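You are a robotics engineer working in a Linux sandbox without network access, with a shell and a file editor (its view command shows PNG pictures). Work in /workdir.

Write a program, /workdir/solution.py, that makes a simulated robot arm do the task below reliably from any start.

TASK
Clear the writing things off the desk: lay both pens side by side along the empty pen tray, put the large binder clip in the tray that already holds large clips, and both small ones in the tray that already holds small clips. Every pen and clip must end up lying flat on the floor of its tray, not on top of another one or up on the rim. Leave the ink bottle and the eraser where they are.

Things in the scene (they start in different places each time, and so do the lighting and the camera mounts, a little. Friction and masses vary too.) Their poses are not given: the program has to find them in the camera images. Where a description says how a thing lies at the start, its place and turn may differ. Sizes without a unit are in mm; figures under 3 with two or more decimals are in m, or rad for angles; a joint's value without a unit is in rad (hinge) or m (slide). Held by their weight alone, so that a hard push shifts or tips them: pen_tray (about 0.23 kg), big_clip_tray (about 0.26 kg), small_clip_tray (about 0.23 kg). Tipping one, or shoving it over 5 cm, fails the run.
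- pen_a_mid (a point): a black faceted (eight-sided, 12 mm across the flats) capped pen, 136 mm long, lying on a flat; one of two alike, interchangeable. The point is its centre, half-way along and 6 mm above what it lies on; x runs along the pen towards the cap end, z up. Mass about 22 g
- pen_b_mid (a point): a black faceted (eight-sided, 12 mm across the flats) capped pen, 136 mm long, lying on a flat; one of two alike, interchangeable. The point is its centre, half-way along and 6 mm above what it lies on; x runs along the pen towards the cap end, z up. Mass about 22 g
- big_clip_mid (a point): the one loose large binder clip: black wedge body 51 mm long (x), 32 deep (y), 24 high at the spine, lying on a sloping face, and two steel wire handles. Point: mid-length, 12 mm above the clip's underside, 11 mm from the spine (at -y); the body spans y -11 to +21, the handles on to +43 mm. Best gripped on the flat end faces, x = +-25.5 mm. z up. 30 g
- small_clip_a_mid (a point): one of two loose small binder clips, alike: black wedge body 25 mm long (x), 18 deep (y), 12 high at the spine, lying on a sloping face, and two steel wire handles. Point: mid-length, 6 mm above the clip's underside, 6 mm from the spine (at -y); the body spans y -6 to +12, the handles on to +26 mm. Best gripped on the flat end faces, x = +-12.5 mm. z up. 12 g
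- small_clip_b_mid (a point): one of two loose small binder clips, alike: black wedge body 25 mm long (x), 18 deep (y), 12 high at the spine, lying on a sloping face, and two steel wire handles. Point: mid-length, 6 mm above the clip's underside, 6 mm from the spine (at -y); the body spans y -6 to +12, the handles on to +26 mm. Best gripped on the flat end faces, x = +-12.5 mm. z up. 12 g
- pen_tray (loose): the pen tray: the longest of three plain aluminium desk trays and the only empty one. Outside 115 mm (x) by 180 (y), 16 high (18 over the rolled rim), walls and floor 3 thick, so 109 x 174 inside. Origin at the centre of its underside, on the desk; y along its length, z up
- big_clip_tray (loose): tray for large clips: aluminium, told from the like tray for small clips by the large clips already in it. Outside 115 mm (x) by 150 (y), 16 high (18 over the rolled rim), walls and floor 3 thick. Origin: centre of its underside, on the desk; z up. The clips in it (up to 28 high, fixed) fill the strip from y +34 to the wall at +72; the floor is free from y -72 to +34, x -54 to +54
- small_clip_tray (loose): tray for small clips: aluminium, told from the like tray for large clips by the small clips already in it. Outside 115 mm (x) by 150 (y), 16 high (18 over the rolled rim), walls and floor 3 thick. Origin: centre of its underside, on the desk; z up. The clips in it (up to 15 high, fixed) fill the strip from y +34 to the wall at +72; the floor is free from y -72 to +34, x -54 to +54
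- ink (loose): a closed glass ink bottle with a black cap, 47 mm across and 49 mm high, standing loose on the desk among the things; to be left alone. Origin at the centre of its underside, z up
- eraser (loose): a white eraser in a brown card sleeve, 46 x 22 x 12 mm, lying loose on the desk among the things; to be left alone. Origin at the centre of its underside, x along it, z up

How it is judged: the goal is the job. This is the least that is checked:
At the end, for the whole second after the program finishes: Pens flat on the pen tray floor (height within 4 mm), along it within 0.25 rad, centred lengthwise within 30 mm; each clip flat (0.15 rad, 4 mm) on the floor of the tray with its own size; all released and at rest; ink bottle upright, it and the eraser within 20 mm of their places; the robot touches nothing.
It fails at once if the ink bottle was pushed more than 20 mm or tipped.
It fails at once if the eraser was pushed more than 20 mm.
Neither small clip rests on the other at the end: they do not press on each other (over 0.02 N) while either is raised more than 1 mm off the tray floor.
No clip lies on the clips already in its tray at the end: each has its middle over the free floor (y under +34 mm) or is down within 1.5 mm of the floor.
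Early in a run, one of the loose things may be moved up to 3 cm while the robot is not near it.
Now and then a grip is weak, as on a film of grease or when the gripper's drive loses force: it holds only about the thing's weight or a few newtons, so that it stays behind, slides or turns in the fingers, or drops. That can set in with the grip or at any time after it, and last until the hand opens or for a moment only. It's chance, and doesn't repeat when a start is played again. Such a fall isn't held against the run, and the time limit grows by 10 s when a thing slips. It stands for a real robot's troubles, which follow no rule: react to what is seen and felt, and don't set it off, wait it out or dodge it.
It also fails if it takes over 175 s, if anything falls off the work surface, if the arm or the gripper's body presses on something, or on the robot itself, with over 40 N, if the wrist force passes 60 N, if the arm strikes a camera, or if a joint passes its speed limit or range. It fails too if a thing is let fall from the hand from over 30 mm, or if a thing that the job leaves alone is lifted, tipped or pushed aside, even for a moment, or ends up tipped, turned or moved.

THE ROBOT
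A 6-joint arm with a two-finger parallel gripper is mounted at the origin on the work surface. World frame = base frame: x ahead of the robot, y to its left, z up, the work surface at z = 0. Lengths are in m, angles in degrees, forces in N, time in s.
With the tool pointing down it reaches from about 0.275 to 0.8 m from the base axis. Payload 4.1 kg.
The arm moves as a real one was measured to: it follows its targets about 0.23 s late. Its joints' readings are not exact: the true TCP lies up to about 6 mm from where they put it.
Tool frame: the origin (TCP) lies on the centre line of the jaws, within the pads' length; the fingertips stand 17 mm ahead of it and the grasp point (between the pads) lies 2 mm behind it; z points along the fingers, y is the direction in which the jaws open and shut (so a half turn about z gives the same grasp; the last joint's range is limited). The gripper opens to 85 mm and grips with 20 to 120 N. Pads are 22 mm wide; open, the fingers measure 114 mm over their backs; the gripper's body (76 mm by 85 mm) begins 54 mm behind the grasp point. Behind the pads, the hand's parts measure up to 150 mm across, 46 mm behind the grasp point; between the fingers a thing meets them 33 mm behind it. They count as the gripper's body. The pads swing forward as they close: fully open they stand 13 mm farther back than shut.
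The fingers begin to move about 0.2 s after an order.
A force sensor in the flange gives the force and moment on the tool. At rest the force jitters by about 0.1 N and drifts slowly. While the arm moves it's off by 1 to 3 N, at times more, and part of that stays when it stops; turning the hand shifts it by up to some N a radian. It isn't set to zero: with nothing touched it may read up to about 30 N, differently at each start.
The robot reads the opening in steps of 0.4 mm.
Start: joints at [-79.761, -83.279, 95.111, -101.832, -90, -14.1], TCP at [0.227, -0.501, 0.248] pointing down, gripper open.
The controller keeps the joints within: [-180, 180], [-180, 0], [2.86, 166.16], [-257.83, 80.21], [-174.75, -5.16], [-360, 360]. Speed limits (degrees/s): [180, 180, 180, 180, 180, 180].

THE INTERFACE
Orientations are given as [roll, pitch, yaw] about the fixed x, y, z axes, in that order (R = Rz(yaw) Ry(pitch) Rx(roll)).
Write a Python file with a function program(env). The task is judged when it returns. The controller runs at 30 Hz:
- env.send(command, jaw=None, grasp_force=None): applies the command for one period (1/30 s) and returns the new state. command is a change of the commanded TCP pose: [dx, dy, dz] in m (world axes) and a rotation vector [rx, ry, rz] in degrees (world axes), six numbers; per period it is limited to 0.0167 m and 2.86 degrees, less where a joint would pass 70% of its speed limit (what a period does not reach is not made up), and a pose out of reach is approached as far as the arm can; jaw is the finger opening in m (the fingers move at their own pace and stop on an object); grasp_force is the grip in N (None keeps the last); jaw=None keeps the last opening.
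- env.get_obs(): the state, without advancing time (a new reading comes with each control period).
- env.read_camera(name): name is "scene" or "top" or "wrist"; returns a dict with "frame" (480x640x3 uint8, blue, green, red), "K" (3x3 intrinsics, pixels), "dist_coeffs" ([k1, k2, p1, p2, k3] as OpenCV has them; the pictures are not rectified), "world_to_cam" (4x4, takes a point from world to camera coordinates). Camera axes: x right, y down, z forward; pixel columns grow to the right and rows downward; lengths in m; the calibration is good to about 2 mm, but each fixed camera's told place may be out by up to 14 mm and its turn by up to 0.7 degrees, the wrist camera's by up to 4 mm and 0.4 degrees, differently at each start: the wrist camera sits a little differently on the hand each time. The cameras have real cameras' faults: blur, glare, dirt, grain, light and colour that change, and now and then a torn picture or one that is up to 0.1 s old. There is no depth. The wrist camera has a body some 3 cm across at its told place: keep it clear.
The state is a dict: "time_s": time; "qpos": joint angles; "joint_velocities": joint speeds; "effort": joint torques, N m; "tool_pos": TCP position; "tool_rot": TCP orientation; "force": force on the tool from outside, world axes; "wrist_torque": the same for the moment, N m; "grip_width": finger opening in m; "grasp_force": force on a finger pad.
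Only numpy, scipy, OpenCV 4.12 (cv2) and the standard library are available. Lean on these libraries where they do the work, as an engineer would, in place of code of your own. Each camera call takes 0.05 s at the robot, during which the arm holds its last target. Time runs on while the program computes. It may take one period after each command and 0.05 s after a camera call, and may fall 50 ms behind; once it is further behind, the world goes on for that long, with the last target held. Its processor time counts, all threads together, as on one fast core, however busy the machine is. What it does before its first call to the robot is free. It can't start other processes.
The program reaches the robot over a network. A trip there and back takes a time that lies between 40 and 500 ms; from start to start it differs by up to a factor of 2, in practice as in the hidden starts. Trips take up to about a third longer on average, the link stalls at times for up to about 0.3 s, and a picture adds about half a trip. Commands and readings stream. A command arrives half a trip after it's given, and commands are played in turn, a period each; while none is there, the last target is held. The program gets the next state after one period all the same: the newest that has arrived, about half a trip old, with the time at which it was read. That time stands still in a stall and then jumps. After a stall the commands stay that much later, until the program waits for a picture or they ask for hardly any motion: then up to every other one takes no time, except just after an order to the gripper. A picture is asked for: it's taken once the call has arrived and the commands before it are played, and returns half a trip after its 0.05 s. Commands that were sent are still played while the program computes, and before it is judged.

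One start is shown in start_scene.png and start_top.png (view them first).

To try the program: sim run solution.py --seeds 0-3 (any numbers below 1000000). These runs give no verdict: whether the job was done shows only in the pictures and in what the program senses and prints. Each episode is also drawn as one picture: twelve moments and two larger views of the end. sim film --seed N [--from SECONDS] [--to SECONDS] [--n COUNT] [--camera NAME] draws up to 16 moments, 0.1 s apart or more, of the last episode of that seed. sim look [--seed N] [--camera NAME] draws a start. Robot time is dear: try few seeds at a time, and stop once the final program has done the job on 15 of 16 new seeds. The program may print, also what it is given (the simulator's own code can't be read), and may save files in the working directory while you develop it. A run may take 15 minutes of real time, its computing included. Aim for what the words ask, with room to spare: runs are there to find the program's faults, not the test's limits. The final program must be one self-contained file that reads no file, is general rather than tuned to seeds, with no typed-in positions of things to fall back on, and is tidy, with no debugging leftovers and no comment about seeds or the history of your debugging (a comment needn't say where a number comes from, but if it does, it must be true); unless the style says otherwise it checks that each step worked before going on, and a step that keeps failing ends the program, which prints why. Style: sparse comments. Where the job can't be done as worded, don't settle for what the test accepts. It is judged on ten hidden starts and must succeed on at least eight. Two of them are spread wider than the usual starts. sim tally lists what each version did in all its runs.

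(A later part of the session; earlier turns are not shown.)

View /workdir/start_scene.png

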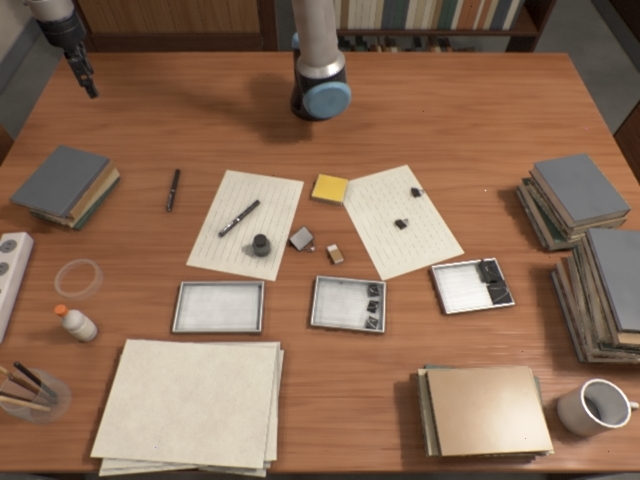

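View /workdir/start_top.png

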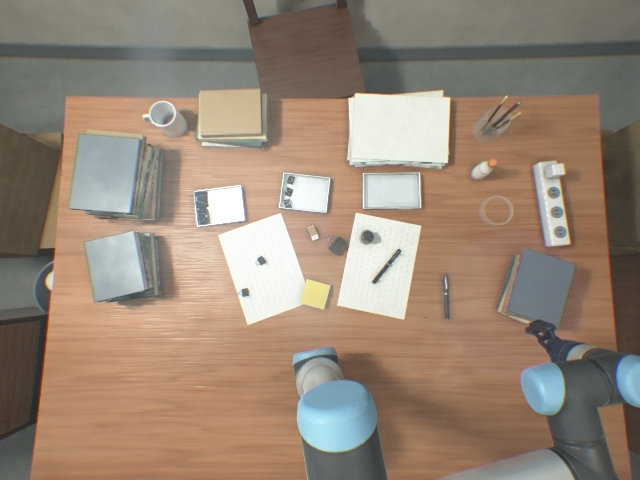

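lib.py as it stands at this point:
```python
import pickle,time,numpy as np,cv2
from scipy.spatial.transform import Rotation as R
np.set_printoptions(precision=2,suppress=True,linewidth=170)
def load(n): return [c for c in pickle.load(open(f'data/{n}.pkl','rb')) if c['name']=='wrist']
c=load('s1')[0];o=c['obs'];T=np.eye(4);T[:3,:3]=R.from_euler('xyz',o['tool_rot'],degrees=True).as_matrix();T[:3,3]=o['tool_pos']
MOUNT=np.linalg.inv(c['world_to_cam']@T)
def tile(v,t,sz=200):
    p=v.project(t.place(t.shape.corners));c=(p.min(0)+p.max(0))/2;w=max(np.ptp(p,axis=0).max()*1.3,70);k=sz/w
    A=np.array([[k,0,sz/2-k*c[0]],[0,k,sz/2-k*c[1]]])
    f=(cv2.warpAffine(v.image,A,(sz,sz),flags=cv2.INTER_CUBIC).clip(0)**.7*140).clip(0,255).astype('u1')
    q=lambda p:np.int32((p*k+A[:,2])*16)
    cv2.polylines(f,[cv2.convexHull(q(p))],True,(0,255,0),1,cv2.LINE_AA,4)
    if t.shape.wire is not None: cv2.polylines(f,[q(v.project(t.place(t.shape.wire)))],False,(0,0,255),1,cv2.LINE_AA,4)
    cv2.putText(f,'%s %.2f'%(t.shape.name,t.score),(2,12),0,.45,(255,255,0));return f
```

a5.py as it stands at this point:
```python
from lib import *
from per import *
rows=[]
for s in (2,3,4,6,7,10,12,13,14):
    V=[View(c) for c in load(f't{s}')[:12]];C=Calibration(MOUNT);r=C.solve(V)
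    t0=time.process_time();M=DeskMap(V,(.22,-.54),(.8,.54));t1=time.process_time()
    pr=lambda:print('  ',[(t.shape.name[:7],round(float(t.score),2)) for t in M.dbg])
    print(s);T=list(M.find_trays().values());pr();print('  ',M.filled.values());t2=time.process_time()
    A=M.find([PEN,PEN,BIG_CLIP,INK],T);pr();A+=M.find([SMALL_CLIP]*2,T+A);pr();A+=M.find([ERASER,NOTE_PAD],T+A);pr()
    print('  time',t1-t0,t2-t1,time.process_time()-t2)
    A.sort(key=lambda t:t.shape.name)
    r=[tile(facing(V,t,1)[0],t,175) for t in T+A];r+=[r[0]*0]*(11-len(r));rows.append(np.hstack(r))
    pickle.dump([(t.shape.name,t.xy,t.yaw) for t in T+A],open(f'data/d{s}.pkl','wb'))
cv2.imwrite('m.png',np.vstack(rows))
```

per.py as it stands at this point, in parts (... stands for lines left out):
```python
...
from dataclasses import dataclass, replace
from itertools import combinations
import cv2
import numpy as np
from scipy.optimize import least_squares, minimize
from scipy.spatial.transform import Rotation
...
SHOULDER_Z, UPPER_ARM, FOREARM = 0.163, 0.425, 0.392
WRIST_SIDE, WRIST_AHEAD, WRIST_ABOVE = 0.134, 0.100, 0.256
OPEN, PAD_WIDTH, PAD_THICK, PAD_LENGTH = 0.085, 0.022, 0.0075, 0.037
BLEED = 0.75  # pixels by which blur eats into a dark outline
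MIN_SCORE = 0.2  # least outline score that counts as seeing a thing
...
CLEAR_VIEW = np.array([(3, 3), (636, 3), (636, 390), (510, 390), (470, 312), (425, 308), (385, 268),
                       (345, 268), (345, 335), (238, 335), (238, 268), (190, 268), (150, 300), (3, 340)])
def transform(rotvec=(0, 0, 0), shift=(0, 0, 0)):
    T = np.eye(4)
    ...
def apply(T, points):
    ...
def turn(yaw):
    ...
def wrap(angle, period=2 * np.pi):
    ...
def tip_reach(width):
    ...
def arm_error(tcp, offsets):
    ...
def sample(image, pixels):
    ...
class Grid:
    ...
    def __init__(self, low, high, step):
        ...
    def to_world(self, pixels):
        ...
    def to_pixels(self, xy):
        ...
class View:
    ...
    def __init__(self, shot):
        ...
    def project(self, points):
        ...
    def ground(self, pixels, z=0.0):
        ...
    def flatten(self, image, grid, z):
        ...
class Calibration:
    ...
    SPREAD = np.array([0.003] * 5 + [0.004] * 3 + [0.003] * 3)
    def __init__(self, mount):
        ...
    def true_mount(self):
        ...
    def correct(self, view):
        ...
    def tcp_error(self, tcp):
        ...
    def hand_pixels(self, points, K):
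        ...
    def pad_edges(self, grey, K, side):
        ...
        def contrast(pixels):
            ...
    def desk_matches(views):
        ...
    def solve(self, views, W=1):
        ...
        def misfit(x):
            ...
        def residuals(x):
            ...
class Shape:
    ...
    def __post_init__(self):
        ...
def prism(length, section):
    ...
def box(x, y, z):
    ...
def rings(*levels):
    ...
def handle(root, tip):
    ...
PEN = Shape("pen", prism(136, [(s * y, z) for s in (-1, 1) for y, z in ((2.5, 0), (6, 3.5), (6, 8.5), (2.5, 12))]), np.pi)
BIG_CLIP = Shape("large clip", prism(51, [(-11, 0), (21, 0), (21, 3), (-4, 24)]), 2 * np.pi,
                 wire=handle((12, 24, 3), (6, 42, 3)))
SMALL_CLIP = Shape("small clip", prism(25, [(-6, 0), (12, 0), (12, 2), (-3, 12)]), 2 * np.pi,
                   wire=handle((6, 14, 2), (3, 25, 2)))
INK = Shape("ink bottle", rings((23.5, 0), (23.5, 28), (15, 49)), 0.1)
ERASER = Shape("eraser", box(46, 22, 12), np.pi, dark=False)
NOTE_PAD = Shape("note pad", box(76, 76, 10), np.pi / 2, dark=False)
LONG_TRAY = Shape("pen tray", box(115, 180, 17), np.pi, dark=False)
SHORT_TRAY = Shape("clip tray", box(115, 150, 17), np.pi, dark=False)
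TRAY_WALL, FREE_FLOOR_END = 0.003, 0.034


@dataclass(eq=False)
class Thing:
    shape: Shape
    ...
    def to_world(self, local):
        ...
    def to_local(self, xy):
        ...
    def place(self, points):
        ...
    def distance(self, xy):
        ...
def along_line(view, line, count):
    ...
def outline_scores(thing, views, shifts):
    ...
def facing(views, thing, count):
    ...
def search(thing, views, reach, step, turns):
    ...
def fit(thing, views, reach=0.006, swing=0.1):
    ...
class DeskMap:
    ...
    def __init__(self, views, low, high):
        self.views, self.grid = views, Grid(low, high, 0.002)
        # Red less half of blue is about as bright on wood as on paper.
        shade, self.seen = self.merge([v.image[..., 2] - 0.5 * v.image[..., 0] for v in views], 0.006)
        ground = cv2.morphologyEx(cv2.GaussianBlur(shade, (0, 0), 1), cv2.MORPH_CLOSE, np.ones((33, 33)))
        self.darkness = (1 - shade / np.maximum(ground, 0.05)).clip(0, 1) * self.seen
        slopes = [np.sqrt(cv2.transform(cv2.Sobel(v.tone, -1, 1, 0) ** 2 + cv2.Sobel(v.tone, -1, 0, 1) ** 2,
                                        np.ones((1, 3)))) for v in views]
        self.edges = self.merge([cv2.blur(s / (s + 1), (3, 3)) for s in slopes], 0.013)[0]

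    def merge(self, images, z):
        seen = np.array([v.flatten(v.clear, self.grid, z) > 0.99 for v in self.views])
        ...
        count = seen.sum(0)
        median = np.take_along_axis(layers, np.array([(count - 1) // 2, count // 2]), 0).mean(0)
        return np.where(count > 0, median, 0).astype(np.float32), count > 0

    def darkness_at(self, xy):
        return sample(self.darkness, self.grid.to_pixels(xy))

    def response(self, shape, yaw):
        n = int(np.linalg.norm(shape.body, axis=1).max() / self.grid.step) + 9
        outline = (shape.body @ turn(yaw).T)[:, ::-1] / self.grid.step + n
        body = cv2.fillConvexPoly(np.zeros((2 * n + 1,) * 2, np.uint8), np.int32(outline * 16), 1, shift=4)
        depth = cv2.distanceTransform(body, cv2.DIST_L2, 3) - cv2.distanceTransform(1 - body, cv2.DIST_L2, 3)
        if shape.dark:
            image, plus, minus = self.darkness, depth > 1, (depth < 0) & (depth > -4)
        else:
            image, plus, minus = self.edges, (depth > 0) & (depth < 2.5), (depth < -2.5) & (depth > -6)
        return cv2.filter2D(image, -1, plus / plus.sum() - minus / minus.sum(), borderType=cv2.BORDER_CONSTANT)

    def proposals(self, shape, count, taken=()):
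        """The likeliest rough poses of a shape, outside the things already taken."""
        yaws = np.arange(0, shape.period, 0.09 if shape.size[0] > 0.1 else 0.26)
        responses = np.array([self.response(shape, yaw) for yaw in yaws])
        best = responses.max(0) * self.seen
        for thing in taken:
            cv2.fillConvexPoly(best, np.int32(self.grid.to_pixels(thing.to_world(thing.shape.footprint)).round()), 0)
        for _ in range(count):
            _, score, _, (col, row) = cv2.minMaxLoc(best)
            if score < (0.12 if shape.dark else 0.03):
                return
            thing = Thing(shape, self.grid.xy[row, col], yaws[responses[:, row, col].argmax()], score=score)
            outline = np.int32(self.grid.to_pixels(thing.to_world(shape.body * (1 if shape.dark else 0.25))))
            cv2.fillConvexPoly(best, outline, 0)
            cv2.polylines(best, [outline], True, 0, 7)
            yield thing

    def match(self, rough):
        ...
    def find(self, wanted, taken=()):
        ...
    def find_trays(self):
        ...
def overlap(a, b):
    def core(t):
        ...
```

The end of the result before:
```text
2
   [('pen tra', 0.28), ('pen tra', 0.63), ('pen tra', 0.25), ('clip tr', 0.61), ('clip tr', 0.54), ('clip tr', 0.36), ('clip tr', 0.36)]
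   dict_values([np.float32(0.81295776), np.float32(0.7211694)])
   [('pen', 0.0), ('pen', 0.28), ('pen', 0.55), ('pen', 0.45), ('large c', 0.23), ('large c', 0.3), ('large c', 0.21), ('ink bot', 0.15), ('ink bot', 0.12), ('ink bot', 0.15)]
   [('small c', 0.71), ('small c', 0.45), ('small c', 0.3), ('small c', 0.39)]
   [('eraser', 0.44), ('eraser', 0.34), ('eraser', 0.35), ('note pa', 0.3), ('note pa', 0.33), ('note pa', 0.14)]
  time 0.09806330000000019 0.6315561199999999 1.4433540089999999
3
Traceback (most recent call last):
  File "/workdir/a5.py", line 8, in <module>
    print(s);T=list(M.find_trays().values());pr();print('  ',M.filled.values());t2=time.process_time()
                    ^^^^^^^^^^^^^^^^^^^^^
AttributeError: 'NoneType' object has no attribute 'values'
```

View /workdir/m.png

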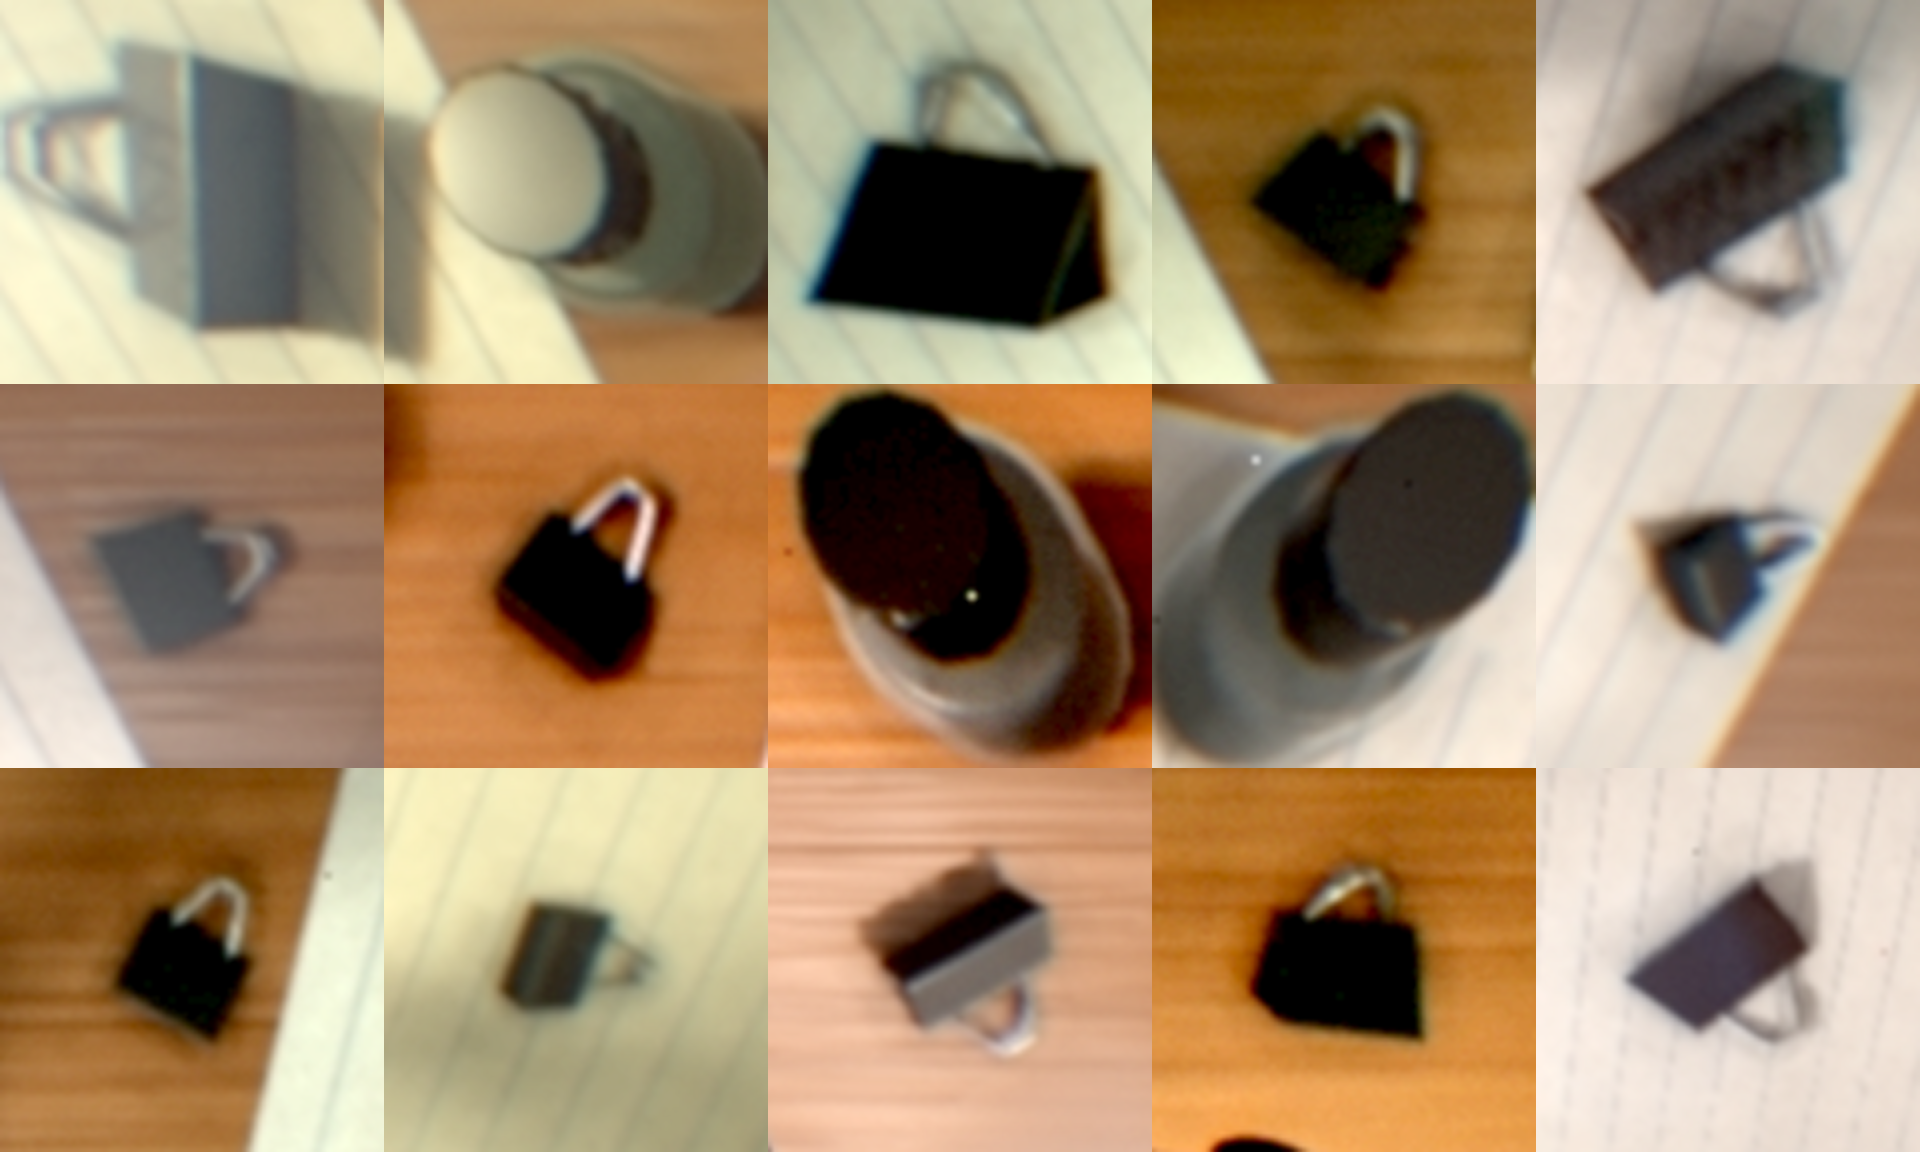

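```bash
cd /workdir; cat > a6.py <<'E'
from lib import *
from per import *
rows=[]
for s in (2,3,6):
    V=[View(c) for c in load(f't{s}')[:12]];C=Calibration(MOUNT);r=C.solve(V)
    M=DeskMap(V,(.22,-.54),(.8,.54));r=[]
    for im,shs in ((M.edges,(LONG_TRAY,SHORT_TRAY)),(M.darkness,(BIG_CLIP,INK))):
        f=cv2.cvtColor(cv2.resize((im*255).astype('u1'),None,fx=1.7,fy=1.7),8)
        for sh,col in zip(shs,((0,0,255),(0,255,0))):
            for p in M.proposals(sh,4): cv2.polylines(f,[np.int32(M.grid.to_pixels(p.to_world(sh.body))*1.7)],True,col)
        r.append(f)
    rows.append(np.hstack(r))
cv2.imwrite('m.png',np.vstack(rows))
E
python3 a6.py
```

View /workdir/m.png

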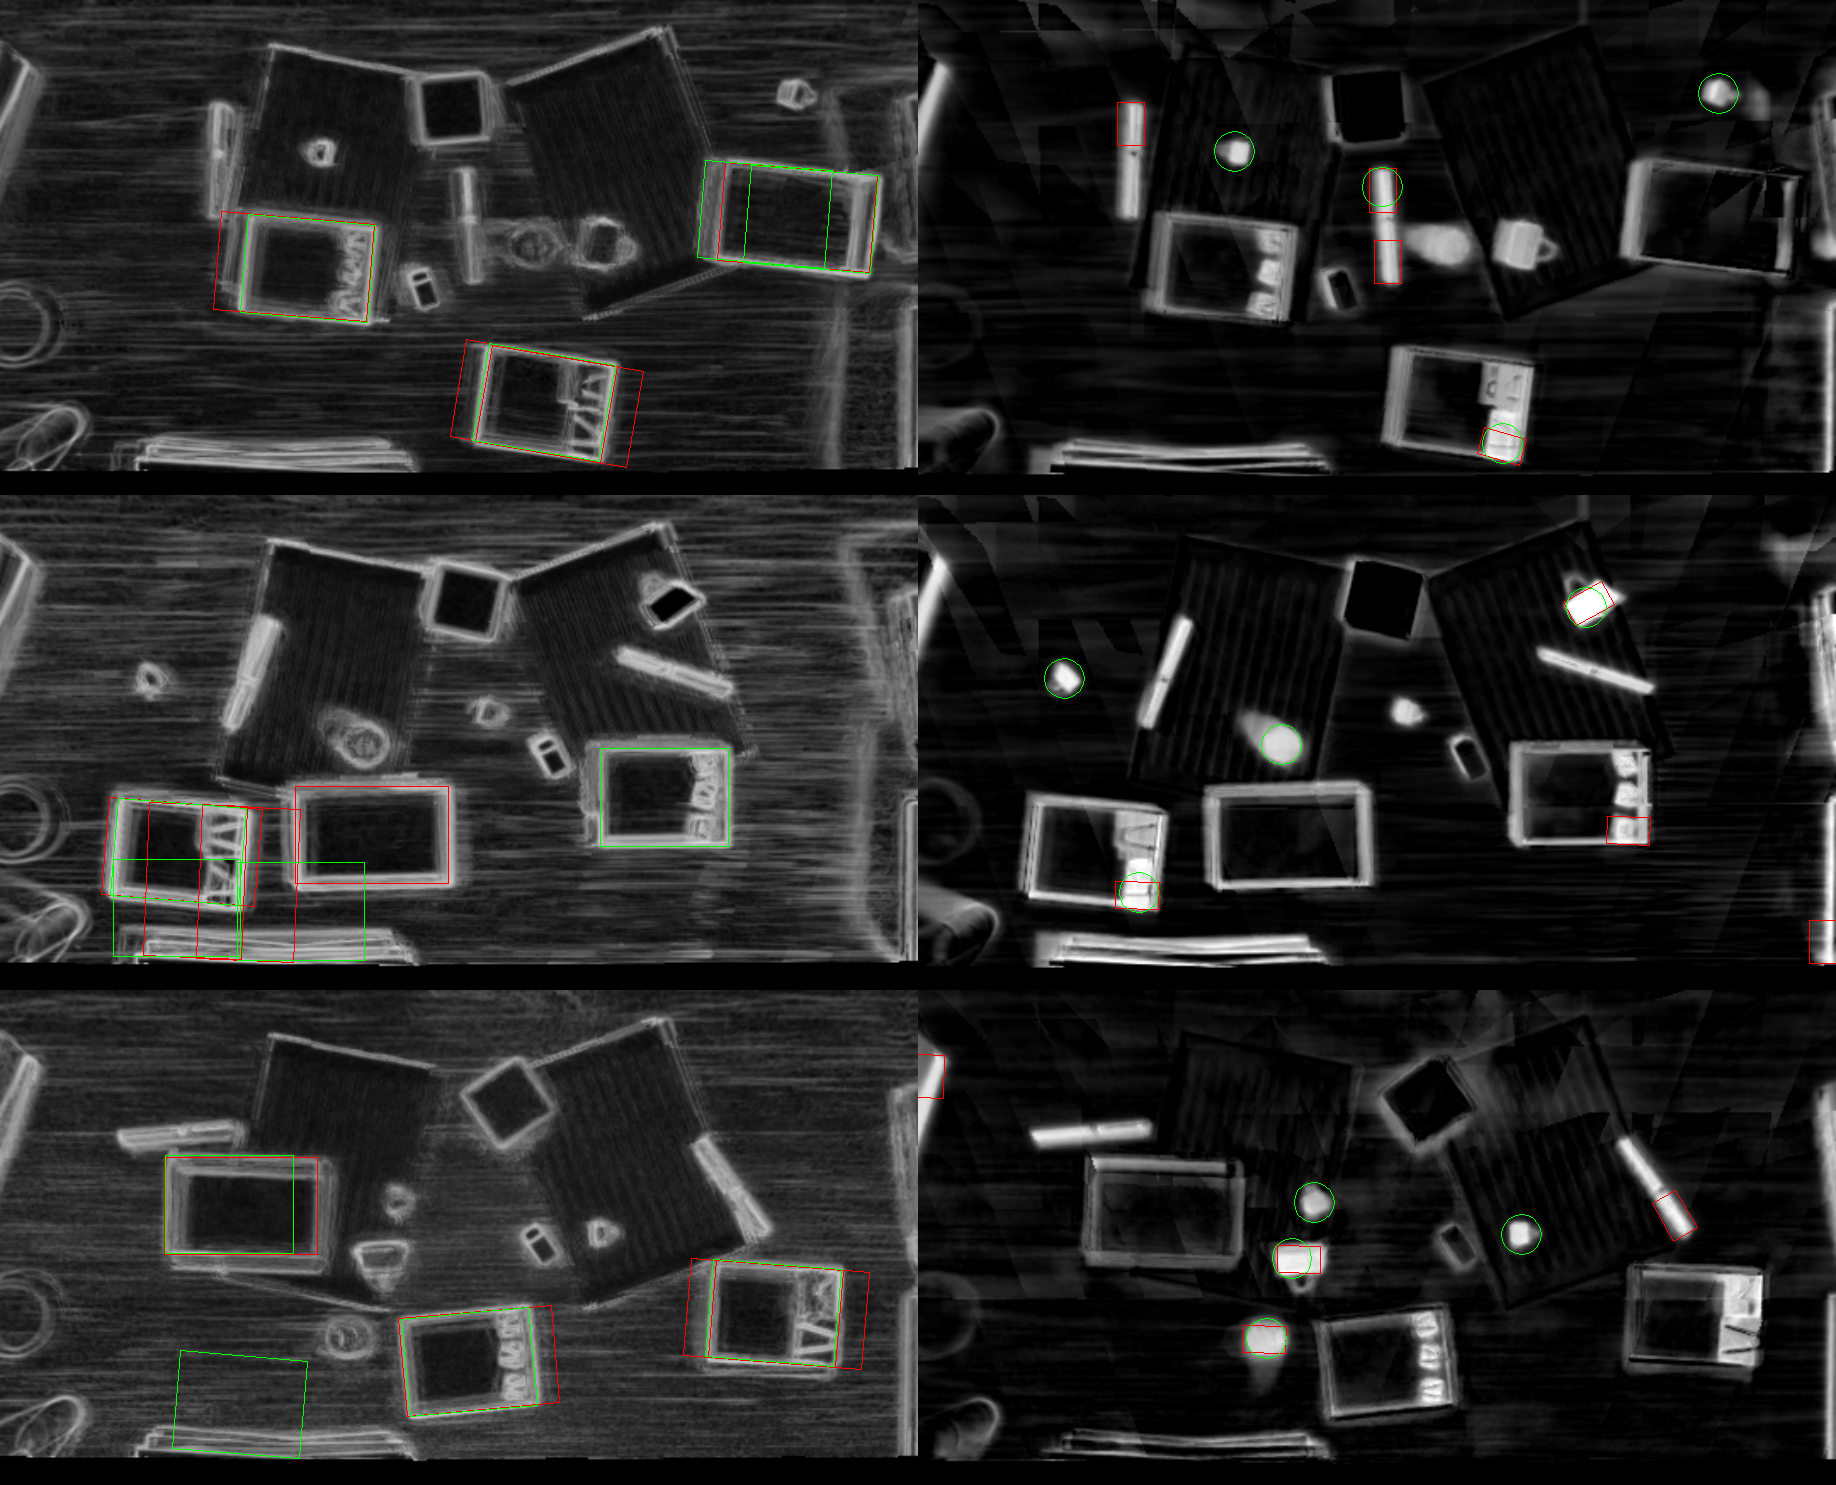

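```bash
cd /workdir; python3 - <<'E'
s=open('vis.txt').read()
s=s.replace('''for s in slopes], 0.013)[0]
''','''for s in slopes], 0.013)[0]
        green = self.merge([v.tone[..., 1] - v.tone[..., 2] for v in views], 0.006)[0]
        self.not_wood = ((green - np.percentile(green[self.seen], 25)) / 0.25).clip(0, 1) * self.seen
''')
a=s.index("    def response");b=s.index("        best = responses.max")
s=s[:a]+'''    def response(self, image, shape, yaw):
        n = int(np.linalg.norm(shape.body, axis=1).max() / self.grid.step) + 9
        outline = (shape.body @ turn(yaw).T)[:, ::-1] / self.grid.step + n
        body = cv2.fillConvexPoly(np.zeros((2 * n + 1,) * 2, np.uint8), np.int32(outline * 16), 1, shift=4)
        depth = cv2.distanceTransform(body, cv2.DIST_L2, 3) - cv2.distanceTransform(1 - body, cv2.DIST_L2, 3)
        if shape.dark:
            plus, minus = depth > 1, (depth < -1) & (depth > -5)
        else:
            plus, minus = (depth > 0) & (depth < 2.5), (depth < -3) & (depth > -7)
        return cv2.filter2D(image, -1, plus / plus.sum() - minus / minus.sum(), borderType=cv2.BORDER_REPLICATE)

    def proposals(self, shape, count, taken=()):
        """The likeliest rough poses of a shape, outside the things already taken."""
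        core = (int(0.35 * shape.size[:2].min() / self.grid.step) * 2 + 1,) * 2
        image = self.edges
        if shape.dark:
            image = cv2.morphologyEx(self.darkness, cv2.MORPH_OPEN, cv2.getStructuringElement(cv2.MORPH_ELLIPSE, core))
        yaws = np.arange(0, shape.period, 0.09 if shape.size[0] > 0.06 else 0.26)
        responses = np.array([self.response(image, shape, yaw) for yaw in yaws])
        if not shape.dark:
            responses *= cv2.blur(self.not_wood, (int(0.8 * shape.size[0] / self.grid.step),) * 2) ** (1 if shape is ERASER else 2)
'''+s[b:]
s=s.replace("(0.12 if shape.dark else 0.03)","(0.12 if shape.dark else 0.01)").replace("box(115, 180","box(119, 184").replace("box(115, 150","box(119, 154").replace("box(76, 76","box(80, 80")
open('vis.txt','w').write(s)
E
cat geo.py vis.txt > per.py; rm m.png; OMP_NUM_THREADS=1 python3 a5.py
```

View /workdir/m.png

```text
2
   [('pen tra', 0.57), ('pen tra', 0.25), ('pen tra', 0.23), ('clip tr', 0.53), ('clip tr', 0.46), ('clip tr', 0.34), ('clip tr', 0.37)]
   dict_values([np.float32(0.83332), np.float32(0.7529564)])
   [('pen', 0.48), ('pen', 0.55), ('pen', 0.44), ('pen', 0.5), ('large c', 0.37), ('large c', 0.2), ('large c', 0.23), ('ink bot', 0.29), ('ink bot', 0.4), ('ink bot', 0.13)]
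   [('small c', 0.71), ('small c', 0.45), ('small c', 0.38), ('small c', 0.39)]
   [('eraser', 0.44), ('eraser', 0.25), ('eraser', 0.35), ('note pa', 0.48), ('note pa', 0.15), ('note pa', 0.32)]
  time 0.19073416999999981 0.8560760100000002 2.159880379
3
   [('pen tra', 0.64), ('pen tra', 0.31), ('pen tra', 0.36), ('clip tr', 0.75), ('clip tr', 0.61), ('clip tr', 0.48), ('clip tr', 0.52)]
   dict_values([np.float32(0.8078458), np.float32(0.5821432)])
   [('pen', 0.78), ('pen', 0.72), ('pen', 0.55), ('pen', 0.52), ('large c', 0.63), ('large c', 0.31), ('large c', 0.28), ('ink bot', 0.4), ('ink bot', 0.58), ('ink bot', 0.21)]
   [('small c', 0.71), ('small c', 0.5), ('small c', 0.38), ('small c', 0.34)]
   [('eraser', 0.44), ('eraser', 0.33), ('eraser', 0.5), ('note pa', 0.28), ('note pa', 0.63), ('note pa', 0.19)]
  time 0.17567235000000014 0.7961773490000006 2.10513642
4
   [('pen tra', 0.56), ('pen tra', 0.34), ('pen tra', 0.34), ('clip tr', 0.61), ('clip tr', 0.71), ('clip tr', 0.4), ('clip tr', 0.29)]
   dict_values([np.float32(0.91066706), np.float32(0.68698955)])
   [('pen', 0.71), ('pen', 0.58), ('pen', 0.44), ('pen', 0.26), ('large c', 0.76), ('large c', 0.32), ('large c', 0.17), ('ink bot', 0.3), ('ink bot', 0.52), ('ink bot', 0.31)]
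   [('small c', 0.72), ('small c', 0.62), ('small c', 0.39), ('small c', 0.44)]
   [('eraser', 0.44), ('eraser', 0.46), ('eraser', 0.45), ('note pa', 0.18), ('note pa', 0.32), ('note pa', 0.17)]
  time 0.16419935000000052 0.7819634890000007 2.1835696099999993
6
Traceback (most recent call last):
  File "/workdir/a5.py", line 8, in <module>
    print(s);T=list(M.find_trays().values());pr();print('  ',M.filled.values());t2=time.process_time()
                    ^^^^^^^^^^^^^^^^^^^^^
AttributeError: 'NoneType' object has no attribute 'values'
```

```text
The path /workdir/m.png does not exist. Please provide a valid path.
```

```bash
cd /workdir; sed -i 's/for s in (2,3,6)/for s in (4,6,10)/; s/(M.darkness,(BIG_CLIP,INK))/(M.not_wood,(NOTE_PAD,ERASER))/' a6.py; python3 a6.py; cat > a7.py <<'E'
from lib import *
from per import *
V=[View(c) for c in load(f't6')[:12]];C=Calibration(MOUNT);r=C.solve(V)
M=DeskMap(V,(.22,-.54),(.8,.54));M.find_trays()
for t in M.dbg: print(t.shape.name,t.xy,t.yaw,t.score)
cv2.imwrite('m2.png',np.vstack([np.hstack([tile(v,t,450) for v in (facing(V,t,4)*4)[:4]]) for t in M.dbg[:4]]))
E
python3 a7.py
```

View /workdir/m.png

View /workdir/m2.png

```text
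pen tray [0.65 0.03] 0.10985142766378062 0.3653965274390995
pen tray [0.6  0.35] 3.0983337913507487 0.3174088733031018
pen tray [0.6  0.38] 3.0983337913507487 0.3027963202174117
clip tray [0.66 0.01] 0.1038731785958367 0.6343739415392464
clip tray [0.6  0.37] 3.096224410778018 0.5717861708629564
clip tray [ 0.46 -0.28] 1.6980196074384666 0.20615920062498333
clip tray [0.65 0.03] 0.11774635719167338 0.30875594760623015
```

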